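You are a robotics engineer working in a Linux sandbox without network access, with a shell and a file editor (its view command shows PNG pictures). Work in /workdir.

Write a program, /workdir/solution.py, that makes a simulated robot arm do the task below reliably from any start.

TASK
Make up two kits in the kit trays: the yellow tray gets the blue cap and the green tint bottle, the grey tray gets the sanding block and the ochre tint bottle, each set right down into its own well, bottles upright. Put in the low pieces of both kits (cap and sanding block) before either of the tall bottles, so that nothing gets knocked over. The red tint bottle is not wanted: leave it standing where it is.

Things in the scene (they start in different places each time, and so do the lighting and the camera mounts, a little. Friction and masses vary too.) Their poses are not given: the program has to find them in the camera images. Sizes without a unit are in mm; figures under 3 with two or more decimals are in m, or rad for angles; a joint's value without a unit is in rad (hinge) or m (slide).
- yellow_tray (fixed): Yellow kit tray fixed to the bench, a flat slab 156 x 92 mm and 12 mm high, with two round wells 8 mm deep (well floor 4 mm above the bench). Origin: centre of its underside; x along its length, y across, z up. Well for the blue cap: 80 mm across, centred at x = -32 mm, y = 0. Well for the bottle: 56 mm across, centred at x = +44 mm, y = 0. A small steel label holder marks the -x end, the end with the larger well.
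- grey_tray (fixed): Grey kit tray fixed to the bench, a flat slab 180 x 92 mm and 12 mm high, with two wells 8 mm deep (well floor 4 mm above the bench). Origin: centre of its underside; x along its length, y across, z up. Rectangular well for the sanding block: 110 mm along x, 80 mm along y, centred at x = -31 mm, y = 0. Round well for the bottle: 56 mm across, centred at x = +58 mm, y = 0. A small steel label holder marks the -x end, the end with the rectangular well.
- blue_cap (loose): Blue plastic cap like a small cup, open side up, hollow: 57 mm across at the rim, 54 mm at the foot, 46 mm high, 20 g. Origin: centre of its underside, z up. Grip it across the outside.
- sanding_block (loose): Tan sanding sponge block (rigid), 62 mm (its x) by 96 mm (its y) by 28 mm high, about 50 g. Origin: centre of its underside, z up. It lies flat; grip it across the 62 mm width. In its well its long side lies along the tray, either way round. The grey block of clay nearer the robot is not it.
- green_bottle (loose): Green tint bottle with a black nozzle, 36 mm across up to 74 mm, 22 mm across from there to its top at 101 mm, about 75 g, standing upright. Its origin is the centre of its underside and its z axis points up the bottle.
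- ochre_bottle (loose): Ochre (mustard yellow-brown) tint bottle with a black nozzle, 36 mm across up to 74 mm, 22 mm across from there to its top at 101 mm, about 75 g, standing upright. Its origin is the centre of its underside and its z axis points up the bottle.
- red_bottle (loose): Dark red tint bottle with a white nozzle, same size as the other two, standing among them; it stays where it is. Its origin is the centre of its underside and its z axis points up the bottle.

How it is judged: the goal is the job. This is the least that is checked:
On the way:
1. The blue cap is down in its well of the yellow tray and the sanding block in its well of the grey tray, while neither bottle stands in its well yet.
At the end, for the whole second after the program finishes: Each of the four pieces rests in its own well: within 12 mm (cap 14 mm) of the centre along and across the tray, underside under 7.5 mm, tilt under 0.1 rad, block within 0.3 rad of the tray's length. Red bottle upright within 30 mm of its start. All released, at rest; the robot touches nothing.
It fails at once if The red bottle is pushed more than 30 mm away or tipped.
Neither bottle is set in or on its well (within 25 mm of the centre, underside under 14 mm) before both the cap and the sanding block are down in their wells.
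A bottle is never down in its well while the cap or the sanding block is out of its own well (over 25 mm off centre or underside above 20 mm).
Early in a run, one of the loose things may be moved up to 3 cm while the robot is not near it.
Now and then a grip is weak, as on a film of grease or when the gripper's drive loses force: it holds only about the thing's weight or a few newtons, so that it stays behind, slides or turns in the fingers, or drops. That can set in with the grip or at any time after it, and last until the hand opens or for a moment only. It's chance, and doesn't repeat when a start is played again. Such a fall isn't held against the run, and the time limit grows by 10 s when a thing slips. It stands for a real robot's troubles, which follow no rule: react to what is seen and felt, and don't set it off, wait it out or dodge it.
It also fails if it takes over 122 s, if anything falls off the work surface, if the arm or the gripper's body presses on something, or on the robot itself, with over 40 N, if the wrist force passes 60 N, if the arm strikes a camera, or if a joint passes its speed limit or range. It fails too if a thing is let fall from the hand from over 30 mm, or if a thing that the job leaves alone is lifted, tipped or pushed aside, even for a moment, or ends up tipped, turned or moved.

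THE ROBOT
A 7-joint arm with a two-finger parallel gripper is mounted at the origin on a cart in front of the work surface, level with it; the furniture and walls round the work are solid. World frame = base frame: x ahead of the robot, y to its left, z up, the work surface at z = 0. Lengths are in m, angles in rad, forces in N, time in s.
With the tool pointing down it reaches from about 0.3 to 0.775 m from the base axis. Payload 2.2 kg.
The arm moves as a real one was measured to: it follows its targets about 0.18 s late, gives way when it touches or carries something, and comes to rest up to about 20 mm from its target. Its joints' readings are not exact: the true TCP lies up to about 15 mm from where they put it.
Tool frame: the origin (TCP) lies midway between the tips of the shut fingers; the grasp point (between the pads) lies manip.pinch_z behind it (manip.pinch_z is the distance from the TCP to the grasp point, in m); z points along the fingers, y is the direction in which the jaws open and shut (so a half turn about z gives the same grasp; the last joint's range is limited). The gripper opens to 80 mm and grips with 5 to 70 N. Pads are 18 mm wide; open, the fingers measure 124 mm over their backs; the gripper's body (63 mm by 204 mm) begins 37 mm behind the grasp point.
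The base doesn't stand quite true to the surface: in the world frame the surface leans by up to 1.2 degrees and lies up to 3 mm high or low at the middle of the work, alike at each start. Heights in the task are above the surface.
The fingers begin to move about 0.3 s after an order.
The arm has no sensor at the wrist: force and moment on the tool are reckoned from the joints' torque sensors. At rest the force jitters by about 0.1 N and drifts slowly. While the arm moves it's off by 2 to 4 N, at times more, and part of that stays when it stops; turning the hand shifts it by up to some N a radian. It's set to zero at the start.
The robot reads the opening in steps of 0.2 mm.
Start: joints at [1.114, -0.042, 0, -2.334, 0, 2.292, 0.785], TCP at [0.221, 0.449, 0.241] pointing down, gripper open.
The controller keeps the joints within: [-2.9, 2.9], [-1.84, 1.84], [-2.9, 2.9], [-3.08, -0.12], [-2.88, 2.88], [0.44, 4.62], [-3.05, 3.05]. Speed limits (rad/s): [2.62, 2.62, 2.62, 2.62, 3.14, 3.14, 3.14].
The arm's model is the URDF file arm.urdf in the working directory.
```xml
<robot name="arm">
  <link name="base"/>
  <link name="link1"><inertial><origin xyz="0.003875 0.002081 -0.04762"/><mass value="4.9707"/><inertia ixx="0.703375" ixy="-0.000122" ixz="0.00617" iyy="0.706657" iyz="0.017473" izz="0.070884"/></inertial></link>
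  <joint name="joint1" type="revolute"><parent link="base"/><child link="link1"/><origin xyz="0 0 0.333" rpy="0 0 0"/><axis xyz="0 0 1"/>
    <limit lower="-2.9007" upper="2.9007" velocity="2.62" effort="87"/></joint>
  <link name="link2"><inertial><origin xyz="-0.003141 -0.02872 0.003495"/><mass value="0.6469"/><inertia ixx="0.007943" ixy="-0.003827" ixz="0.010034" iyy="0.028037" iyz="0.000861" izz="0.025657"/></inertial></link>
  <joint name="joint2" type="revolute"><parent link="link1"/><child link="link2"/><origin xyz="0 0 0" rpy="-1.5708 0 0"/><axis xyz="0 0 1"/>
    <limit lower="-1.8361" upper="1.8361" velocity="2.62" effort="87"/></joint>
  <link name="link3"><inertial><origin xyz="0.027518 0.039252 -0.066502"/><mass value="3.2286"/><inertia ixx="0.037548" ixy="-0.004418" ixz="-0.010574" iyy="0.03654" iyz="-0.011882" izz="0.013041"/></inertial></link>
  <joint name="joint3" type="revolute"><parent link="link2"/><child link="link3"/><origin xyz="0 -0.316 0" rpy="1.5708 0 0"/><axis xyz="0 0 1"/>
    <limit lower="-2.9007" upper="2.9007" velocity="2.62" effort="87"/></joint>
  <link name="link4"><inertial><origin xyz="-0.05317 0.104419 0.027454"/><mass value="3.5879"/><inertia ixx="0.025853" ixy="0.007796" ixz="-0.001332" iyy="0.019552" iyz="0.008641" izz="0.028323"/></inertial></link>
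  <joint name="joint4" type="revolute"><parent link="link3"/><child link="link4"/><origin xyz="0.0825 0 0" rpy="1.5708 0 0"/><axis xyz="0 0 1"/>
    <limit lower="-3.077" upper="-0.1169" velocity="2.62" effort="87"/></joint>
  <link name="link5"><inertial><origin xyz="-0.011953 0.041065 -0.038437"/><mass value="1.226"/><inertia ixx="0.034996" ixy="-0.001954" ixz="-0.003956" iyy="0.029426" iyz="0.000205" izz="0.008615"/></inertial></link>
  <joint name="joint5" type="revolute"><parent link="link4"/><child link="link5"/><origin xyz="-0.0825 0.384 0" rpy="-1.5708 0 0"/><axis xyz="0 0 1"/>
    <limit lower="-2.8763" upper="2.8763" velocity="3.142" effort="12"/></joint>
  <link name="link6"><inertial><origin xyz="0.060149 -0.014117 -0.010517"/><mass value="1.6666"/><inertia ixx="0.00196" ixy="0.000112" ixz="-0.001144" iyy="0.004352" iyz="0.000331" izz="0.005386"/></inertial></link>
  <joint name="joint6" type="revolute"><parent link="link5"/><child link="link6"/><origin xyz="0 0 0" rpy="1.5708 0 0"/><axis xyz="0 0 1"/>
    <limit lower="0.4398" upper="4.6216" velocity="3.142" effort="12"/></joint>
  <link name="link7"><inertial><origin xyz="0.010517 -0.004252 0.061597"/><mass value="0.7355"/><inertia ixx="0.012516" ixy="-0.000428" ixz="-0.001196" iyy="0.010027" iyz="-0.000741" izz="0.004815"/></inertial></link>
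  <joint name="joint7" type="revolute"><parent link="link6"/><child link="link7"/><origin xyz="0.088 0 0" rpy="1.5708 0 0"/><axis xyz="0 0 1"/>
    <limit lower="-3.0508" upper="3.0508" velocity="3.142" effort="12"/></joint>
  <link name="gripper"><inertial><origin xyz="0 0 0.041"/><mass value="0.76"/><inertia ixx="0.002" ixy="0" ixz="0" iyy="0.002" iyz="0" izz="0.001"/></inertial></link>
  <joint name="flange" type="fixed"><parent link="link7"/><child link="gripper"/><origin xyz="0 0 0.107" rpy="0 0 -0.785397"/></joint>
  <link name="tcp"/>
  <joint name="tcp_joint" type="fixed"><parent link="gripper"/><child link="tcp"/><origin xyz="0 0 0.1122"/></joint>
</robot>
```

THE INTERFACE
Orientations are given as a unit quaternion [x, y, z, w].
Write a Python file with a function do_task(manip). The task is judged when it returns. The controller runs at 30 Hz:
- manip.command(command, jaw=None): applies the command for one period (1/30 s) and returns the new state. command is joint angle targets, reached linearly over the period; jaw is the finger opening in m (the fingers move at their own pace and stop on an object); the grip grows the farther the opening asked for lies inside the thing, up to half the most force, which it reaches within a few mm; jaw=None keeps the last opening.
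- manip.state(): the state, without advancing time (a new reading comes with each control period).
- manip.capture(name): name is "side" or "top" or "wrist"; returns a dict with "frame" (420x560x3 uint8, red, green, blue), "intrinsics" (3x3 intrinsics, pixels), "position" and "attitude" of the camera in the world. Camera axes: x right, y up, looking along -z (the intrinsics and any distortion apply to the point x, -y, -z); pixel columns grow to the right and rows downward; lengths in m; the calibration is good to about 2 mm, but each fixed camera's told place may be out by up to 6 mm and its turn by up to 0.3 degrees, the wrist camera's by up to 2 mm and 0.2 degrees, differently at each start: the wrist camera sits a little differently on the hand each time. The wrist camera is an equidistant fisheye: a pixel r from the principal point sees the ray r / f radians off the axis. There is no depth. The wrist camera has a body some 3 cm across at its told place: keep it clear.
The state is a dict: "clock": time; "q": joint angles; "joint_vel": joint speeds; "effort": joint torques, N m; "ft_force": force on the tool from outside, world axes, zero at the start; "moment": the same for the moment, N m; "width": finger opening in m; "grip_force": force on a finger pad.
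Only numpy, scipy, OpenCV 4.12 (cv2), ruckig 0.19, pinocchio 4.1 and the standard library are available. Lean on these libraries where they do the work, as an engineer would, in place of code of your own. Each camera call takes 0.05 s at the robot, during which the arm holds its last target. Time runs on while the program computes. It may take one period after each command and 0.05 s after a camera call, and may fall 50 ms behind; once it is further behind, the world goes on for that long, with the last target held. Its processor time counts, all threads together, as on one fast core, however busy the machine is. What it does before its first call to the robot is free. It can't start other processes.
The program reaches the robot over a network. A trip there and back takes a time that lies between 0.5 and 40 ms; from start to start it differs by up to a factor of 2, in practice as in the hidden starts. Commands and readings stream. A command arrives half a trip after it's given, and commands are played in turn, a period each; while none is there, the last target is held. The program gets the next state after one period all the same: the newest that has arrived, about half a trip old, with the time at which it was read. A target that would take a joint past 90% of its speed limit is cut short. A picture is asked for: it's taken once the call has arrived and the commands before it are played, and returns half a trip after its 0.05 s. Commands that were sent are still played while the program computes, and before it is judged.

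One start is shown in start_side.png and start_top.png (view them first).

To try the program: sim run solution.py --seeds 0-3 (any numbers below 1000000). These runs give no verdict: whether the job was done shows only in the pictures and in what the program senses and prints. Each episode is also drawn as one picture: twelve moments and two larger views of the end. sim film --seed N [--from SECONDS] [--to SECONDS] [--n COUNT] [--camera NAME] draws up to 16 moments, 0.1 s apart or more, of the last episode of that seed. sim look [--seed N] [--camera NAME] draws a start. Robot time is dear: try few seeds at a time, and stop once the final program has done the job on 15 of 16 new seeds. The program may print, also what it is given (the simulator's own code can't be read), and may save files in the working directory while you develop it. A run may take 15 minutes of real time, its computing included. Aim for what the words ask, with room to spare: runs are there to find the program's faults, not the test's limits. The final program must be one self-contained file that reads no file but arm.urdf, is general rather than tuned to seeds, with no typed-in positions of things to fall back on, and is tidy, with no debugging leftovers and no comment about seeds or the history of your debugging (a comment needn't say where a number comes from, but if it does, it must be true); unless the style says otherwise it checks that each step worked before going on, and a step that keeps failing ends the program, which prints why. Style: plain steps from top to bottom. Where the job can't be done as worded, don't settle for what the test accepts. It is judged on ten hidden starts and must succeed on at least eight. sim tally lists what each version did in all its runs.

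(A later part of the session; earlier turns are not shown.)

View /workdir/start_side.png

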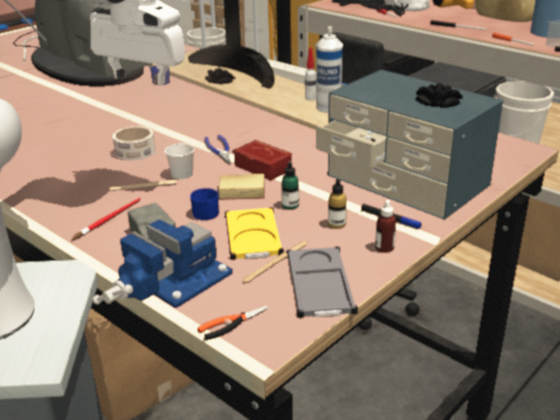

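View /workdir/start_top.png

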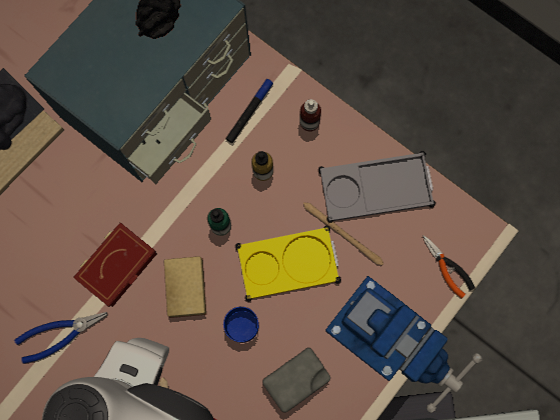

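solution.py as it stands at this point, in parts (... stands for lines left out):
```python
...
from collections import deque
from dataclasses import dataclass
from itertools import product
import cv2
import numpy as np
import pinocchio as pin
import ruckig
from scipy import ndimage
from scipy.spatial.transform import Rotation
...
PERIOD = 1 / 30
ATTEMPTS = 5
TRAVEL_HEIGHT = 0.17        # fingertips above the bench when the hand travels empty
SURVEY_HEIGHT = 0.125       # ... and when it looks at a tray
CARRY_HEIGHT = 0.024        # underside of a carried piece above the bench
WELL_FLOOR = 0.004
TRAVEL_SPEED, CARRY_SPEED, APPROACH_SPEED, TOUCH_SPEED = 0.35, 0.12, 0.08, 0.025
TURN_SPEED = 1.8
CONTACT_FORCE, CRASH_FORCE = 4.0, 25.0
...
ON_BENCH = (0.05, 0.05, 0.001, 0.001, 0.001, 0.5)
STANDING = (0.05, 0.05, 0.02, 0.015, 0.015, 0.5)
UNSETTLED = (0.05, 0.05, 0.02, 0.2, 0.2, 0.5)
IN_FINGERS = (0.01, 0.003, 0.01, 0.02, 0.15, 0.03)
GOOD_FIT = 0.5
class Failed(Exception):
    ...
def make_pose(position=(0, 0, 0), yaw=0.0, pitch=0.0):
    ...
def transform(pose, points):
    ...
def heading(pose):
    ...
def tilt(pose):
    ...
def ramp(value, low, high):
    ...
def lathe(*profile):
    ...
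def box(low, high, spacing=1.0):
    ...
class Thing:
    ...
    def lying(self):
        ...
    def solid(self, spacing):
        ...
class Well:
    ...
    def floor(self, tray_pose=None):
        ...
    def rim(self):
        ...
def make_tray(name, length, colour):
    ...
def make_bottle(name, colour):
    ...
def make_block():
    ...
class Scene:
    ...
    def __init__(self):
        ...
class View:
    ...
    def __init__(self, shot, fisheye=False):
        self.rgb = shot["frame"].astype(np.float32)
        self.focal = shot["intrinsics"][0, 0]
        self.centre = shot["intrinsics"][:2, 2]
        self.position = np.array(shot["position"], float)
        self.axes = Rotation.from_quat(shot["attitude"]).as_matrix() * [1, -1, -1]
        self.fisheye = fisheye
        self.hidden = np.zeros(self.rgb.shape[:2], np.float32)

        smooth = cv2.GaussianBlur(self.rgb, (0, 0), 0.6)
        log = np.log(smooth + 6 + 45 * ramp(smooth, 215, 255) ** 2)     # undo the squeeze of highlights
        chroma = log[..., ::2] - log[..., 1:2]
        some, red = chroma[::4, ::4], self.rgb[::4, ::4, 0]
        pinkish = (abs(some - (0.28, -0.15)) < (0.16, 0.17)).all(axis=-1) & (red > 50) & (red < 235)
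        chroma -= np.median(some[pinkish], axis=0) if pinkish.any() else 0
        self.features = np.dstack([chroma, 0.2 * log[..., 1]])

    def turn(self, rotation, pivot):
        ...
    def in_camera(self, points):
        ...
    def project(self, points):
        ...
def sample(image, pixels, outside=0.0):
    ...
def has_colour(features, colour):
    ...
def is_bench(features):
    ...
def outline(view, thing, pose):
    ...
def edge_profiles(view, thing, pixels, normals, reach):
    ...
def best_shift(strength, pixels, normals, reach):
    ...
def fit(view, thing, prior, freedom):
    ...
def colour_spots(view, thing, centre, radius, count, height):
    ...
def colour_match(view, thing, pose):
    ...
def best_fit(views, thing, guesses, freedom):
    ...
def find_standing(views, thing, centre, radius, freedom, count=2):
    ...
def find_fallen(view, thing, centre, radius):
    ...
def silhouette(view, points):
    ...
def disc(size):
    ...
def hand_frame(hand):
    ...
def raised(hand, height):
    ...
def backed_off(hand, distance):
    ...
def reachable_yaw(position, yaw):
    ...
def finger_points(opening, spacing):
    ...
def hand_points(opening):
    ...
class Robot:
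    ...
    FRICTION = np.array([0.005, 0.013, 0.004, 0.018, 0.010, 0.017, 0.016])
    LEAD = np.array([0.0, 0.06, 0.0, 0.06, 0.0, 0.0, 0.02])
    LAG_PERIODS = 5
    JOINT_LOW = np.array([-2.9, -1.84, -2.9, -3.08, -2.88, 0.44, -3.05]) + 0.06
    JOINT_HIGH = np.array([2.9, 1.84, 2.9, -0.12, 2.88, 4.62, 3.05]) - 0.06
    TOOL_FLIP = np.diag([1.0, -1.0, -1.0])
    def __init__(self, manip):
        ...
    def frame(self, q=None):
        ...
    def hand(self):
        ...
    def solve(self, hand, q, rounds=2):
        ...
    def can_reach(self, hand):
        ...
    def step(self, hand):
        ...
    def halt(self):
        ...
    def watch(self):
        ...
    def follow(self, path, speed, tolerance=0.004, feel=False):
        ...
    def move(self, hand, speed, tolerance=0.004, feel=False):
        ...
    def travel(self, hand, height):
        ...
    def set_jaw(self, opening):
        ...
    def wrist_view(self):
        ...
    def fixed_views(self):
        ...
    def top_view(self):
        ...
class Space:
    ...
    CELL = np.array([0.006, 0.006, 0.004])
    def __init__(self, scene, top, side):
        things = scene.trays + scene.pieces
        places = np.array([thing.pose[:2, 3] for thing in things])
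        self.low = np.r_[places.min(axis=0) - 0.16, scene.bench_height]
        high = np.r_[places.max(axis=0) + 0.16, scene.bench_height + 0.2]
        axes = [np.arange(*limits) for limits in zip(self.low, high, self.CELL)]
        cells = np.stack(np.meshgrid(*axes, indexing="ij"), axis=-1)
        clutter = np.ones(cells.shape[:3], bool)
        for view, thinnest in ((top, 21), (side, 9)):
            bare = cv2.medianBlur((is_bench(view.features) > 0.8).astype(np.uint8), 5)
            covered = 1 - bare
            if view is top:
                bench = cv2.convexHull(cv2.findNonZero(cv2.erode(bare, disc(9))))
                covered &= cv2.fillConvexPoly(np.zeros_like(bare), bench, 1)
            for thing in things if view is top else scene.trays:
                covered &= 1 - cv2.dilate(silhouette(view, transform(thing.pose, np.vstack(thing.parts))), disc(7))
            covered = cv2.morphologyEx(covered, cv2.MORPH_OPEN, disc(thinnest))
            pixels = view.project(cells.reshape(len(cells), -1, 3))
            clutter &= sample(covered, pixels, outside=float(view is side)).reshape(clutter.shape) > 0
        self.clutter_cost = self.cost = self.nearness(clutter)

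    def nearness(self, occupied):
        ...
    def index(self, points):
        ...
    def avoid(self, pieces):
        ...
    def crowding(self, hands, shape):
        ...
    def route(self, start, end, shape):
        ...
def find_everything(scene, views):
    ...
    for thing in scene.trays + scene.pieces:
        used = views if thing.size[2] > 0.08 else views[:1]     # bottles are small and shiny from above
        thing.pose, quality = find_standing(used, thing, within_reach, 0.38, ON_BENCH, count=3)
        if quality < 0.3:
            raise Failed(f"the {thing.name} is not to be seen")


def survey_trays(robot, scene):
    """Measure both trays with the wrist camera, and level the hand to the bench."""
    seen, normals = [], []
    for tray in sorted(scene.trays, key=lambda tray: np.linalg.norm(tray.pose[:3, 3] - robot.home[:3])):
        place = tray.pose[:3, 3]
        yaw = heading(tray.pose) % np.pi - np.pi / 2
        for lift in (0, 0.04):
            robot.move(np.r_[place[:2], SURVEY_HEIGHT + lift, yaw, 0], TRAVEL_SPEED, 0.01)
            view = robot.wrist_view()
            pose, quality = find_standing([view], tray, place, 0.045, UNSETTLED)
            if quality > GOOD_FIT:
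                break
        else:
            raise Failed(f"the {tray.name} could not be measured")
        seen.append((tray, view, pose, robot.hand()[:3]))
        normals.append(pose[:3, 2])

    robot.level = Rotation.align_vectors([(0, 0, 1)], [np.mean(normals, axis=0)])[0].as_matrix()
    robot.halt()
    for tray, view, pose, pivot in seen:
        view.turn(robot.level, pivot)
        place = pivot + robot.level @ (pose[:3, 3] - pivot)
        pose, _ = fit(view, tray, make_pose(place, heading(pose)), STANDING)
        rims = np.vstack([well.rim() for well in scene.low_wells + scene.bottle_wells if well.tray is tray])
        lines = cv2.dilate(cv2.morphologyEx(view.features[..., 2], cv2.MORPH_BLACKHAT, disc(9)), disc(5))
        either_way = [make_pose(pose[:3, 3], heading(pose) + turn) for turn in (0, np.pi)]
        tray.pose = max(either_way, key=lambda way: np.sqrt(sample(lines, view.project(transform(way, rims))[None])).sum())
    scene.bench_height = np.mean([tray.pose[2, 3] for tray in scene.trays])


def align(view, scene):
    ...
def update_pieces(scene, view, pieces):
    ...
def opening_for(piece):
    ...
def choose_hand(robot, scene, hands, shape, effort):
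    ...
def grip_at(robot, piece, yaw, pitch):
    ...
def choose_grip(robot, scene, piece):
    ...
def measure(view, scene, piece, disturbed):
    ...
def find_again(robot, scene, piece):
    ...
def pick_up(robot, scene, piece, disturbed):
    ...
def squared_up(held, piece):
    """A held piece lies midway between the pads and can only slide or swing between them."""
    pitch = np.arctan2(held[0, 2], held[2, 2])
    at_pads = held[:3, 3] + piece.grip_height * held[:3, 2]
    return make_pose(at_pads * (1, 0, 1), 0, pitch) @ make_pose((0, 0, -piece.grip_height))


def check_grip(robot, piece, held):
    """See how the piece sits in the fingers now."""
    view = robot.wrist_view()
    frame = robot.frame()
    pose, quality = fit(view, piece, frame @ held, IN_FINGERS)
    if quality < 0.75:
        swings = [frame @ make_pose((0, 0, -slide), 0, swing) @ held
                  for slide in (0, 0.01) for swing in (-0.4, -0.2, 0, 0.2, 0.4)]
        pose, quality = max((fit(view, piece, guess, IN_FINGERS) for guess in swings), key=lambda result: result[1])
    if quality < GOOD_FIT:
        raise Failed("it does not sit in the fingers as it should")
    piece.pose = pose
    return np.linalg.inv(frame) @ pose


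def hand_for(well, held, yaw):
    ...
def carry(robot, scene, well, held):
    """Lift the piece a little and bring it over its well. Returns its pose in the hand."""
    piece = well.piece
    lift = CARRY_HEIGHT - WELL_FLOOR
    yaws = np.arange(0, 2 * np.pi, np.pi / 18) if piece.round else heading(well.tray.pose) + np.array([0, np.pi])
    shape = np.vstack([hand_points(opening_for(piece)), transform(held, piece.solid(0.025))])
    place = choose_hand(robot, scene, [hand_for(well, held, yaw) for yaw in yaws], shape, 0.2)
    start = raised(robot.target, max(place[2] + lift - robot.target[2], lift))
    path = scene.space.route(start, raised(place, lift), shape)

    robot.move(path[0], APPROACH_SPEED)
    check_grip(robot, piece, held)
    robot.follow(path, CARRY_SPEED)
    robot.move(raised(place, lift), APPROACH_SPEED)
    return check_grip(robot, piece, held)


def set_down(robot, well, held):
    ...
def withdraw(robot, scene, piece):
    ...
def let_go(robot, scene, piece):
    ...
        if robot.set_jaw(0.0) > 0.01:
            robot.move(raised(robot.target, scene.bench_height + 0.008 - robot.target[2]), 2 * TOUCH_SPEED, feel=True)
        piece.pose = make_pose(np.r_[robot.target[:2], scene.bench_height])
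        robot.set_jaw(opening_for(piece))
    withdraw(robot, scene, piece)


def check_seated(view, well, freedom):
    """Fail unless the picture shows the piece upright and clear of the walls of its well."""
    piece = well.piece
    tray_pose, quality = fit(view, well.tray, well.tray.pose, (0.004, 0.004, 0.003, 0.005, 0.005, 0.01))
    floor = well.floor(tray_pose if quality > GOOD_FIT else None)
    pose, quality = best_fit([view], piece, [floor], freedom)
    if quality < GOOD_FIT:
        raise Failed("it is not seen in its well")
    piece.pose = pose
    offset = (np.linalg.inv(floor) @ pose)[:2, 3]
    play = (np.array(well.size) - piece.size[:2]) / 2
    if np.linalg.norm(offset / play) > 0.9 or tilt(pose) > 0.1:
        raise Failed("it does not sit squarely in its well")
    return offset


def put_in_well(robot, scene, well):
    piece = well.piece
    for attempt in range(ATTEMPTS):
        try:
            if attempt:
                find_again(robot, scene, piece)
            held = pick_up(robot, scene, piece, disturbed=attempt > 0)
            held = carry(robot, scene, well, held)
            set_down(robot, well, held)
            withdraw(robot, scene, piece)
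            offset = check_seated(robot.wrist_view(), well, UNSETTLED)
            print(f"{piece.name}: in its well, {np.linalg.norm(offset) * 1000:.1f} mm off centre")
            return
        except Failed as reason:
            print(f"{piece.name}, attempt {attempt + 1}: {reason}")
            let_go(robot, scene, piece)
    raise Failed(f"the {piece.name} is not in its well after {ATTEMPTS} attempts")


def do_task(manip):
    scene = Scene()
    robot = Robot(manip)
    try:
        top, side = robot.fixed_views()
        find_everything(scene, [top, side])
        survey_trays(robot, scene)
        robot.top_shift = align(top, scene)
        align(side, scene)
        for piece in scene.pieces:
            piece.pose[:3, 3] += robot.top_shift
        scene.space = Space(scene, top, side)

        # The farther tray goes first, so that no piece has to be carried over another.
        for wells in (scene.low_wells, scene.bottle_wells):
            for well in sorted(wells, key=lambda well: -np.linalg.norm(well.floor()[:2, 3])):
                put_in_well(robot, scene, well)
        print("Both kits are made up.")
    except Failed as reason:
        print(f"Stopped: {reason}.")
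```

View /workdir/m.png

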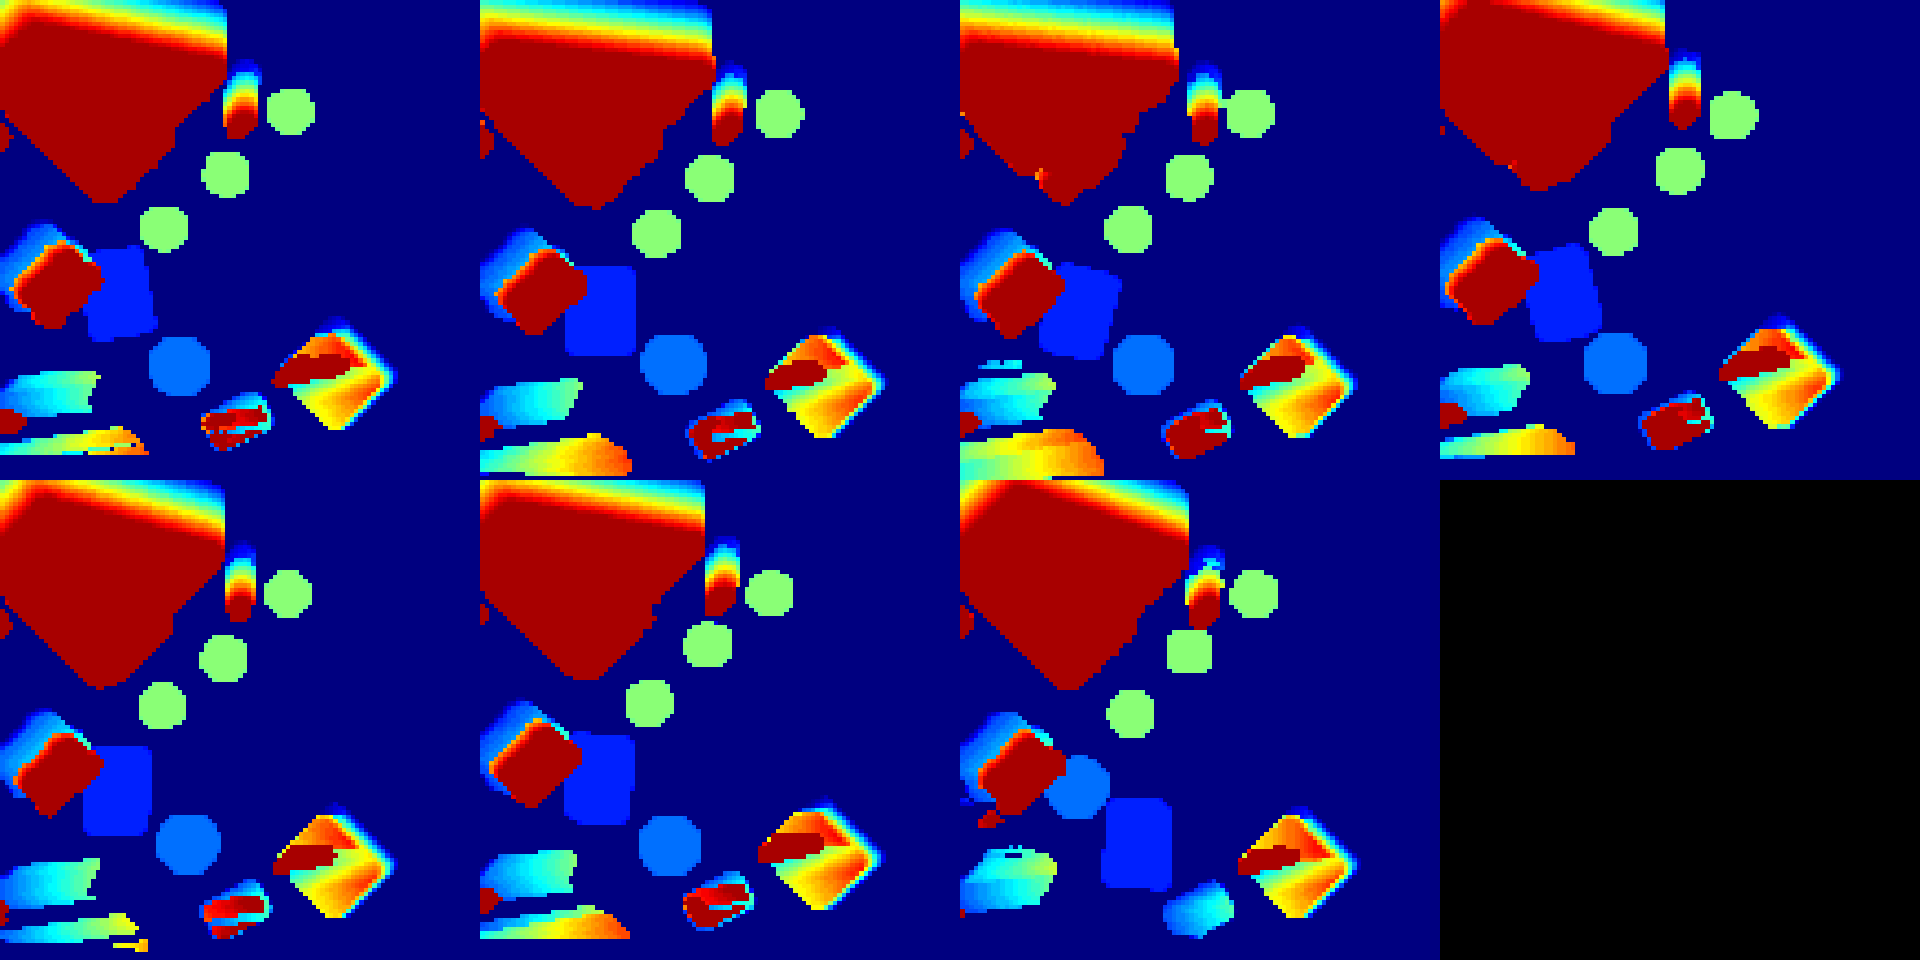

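```bash
cd /workdir; python3 - <<'E'
s=open('solution.py').read()
s=s.replace("""        log = np.log(smooth + 6 + 45 * ramp(smooth, 215, 255) ** 2)     # undo the squeeze of highlights
""","""        highlight = np.maximum(smooth - 200, 0)     # the cameras squeeze these; stretch them back
        log = np.log(smooth - highlight - 60 * np.log(1 - highlight / 60) + 6)
""").replace("((top, 21), (side, 9))","((top, 27), (side, 9))").replace("covered = cv2.morphologyEx(covered, cv2.MORPH_OPEN, disc(thinnest))","covered &= cv2.dilate(cv2.erode(covered, disc(thinnest)), disc(thinnest * 3 // 2))")
open('solution.py','w').write(s)
E
cat > devpatch.py <<'E'

import pickle, os, time as _t
np.set_printoptions(precision=1,suppress=True,linewidth=200)
LOG={'steps':[],'shots':[],'fits':[],'ev':[]};R={}
def now(): return R['r'].state['clock']
_init=Robot.__init__
def init(self,m): _init(self,m);R['r']=self
Robot.__init__=init
_step=Robot.step
def step(self,h):
    _step(self,h);s=self.state;LOG['steps'].append(np.r_[s['clock'],h,self.hand(),s['ft_force'],s['width'],s['grip_force'],self.joints[-1],s['q'],self.trim])
Robot.step=step
_wv=Robot.wrist_view
def wv(self):
    v=_wv(self);v.idx=len(LOG['shots']);LOG['shots'].append(dict(v=v,t=now(),fits=[]));R['v']=v;return v
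Robot.wrist_view=wv
_fit=fit
def fit(v,t,p,f):
    r=_fit(v,t,p,f)
    if hasattr(v,'idx'): LOG['shots'][v.idx]['fits'].append((t.name,r[0],r[1],t))
    return r
def lastq(n):
    f=[x for x in LOG['shots'][-1]['fits'] if x[0]==n];return max([x[2] for x in f] or [0])
def pp(P): return '%s tilt %s yaw %.1f'%(P[:3,3]*1000,np.degrees(P[:2,2]),np.degrees(heading(P)))
def wrap(name,msg):
    f=globals()[name]
    def g(*a,**k):
        r=f(*a,**k)
        if VERBOSE or name in('check_seated',): print('  %5.1f %s %s'%(now(),name,msg(a,r)))
        return r
    globals()[name]=g
VERBOSE=int(open('verbose').read())
wrap('survey_trays',lambda a,r:'level %s '%np.degrees(pin.log3(a[0].level))+' | '.join(pp(t.pose) for t in a[1].trays))
wrap('measure',lambda a,r:pp(a[2].pose)+' q %.2f'%lastq(a[2].name))
wrap('pick_up',lambda a,r:pp(a[2].pose)+' q %.2f held '%lastq(a[2].name)+pp(r)+' yaw %.2f w %.1f'%(a[0].target[3],a[0].state['width']*1000))
wrap('check_grip',lambda a,r:pp(r)+' q %.2f'%lastq(a[1].name))
wrap('set_down',lambda a,r:'err %s yaw %.2f'%((a[0].hand()-hand_for(a[1],a[2],a[0].target[3]))*1000,a[0].target[3]))
wrap('check_seated',lambda a,r:'%s q %.2f tray %.2f tilt %.1f'%(r*1000,lastq(a[1].piece.name),lastq(a[1].tray.name),np.degrees(tilt(a[1].piece.pose))))
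_let=let_go
def let_go(*a):
    print('  at %.1f'%now(),a[0].hand()*1000,'w %.1f'%(a[0].state['width']*1000));_let(*a)
_do=do_task
#INJECT
def do_task(m):
    try: _do(m)
    finally:
        n=len(os.listdir('r'));sh=[]
        for s in LOG['shots']:
            v=s['v'];best={}
            for nm,P,q,t in s['fits']:
                if q>best.get(nm,(0,0))[1]: best[nm]=(P,q,outline(v,t,P)[1])
            sh.append(dict(t=s['t'],rgb=v.rgb.astype(np.uint8),hidden=v.hidden>0,position=v.position,axes=v.axes,focal=v.focal,centre=v.centre,best=best))
        pickle.dump(dict(steps=np.array(LOG['steps']),shots=sh),open('r/%d.pkl'%n,'wb'));print('log',n,'t %.1f'%now())
E
cat > show.py <<'E'
import pickle,cv2,numpy as np,sys
o=pickle.load(open('r/%s.pkl'%sys.argv[1],'rb'));t0,t1=(map(float,sys.argv[2:4]) if len(sys.argv)>2 else (0,999));out=[]
for i,s in enumerate(o['shots']):
    if not t0<=s['t']<=t1: continue
    f=s['rgb'][...,::-1].copy();cv2.drawContours(f,cv2.findContours(s['hidden'].astype(np.uint8),0,1)[0],-1,(255,255,0),1);y=15
    cv2.putText(f,'#%d t=%.1f'%(i,s['t']),(3,y),0,.55,(0,0,0),2)
    for n,(P,q,px) in s['best'].items():
        y+=18;cv2.putText(f,'%s %.2f'%(n[:6],q),(3,y),0,.55,(0,0,0),2)
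        for u in px: cv2.circle(f,(int(u[0]+.5),int(u[1]+.5)),1,(0,255,0) if q>.5 else (0,0,255),-1)
    out.append(f)
w=4 if len(out)<=16 else 5
while len(out)%w: out.append(out[0]*0)
cv2.imwrite('m.png',np.vstack([np.hstack(out[i:i+w]) for i in range(0,len(out),w)]))
S=o['steps'];S=S[(S[:,0]>=t0)&(S[:,0]<=t1)];im=np.full((1100,2200,3),255,np.uint8);x=(S[:,0]-S[0,0])/np.ptp(S[:,0])*2200
def pl(y,r,s,c): cv2.line(im,(0,r),(2200,r),(200,200,200));cv2.polylines(im,[np.c_[x,r-y*s].astype(np.int32)],0,c,1)
for t in range(int(S[0,0])+1,int(S[-1,0])+1,2): c=int((t-S[0,0])/np.ptp(S[:,0])*2200);cv2.line(im,(c,0),(c,1100),(230,230,230));cv2.putText(im,str(t),(c,12),0,.4,(0,0,0))
pl(S[:,3],260,1200,(0,0,255));pl(S[:,8],260,1200,(0,0,0))
D=np.r_[np.repeat(S[:1,1:6],5,0),S[:-5,1:6]]-S[:,6:11]
for j,c in enumerate([(0,0,255),(0,160,0),(255,0,0)]): pl(D[:,j],380+j*120,8000,c);pl(S[:,11+j],850,8,c)
pl(S[:,14],1080,1500,(0,0,0));pl(S[:,15],1080,2,(0,0,255));cv2.imwrite('m2.png',im)
E
mkdir -p r; echo 1 > verbose; cat > go.sh <<'E'
cat solution.py devpatch.py > dev.py; sim run dev.py --seeds $1
E
sh go.sh 0-0; python3 show.py 0
```

```text
seed 0: ran (48.52 s, 1.71 s of it while the program computed)
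  peaks (forces smoothed over 0.04 s; joint_speed as a share of its limit): {'wrist_N': 10.88, 'joint_speed': 0.42}
  printed:
        5.5 survey_trays level [ 0.3  3.8 -0. ] [438.7 217.5   1.6] tilt [0. 0.] yaw 93.6 | [553.6  48.5   4.3] tilt [0. 0.] yaw 83.8
       10.5 measure [422.4 411.7   3.7] tilt [ 0.  -0.1] yaw 10.4 q 0.98
       16.9 pick_up [427.1 412.1   3.5] tilt [0.3 0. ] yaw 10.7 q 0.92 held [  0.3   0.  -13.7] tilt [-0.3  0. ] yaw -0.0 yaw 3.33 w 61.7
    sanding block, attempt 1: it slipped in the fingers
      at 17.7 [ 428.   412.6   34.8 3328.2   -1.4] w 48.0
       21.2 measure [420.2 417.7   3.4] tilt [ 0.4 -1.3] yaw 5.6 q 0.99
       22.2 measure [420.3 418.    3.4] tilt [ 0.2 -1.5] yaw 5.7 q 0.98
       28.3 pick_up [424.2 418.    3.9] tilt [ 0.4 -1.1] yaw 5.9 q 0.97 held [ -0.2   0.  -13.7] tilt [-0.2  0. ] yaw -0.0 yaw 3.24 w 61.7
    sanding block, attempt 2: the hand ran into something
      at 29.4 [ 422.1  415.7   44.6 3246.1   -0.6] w 61.7
       35.3 measure [418.1 419.9   3.1] tilt [ 0.7 -0.9] yaw 5.3 q 0.99
       37.2 measure [418.3 420.5   3.3] tilt [ 0.2 -1.2] yaw 5.3 q 0.99
       43.5 pick_up [422.7 420.2   3.3] tilt [1.2 0.1] yaw 5.7 q 0.98 held [  0.1   0.  -14. ] tilt [-1.  0.] yaw -0.0 yaw 3.24 w 61.7
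    sanding block, attempt 3: the hand ran into something
      at 45.7 [ 420.   417.6   45.8 3241.    -3.3] w 61.7
    Stopped: the hand ran into something.
    log 0 t 47.2
seed 0 drawn, picture: /workdir/pics/film_8_0.png
1 run
```

View /workdir/m.png

View /workdir/m2.png

View /workdir/pics/film_8_0.png

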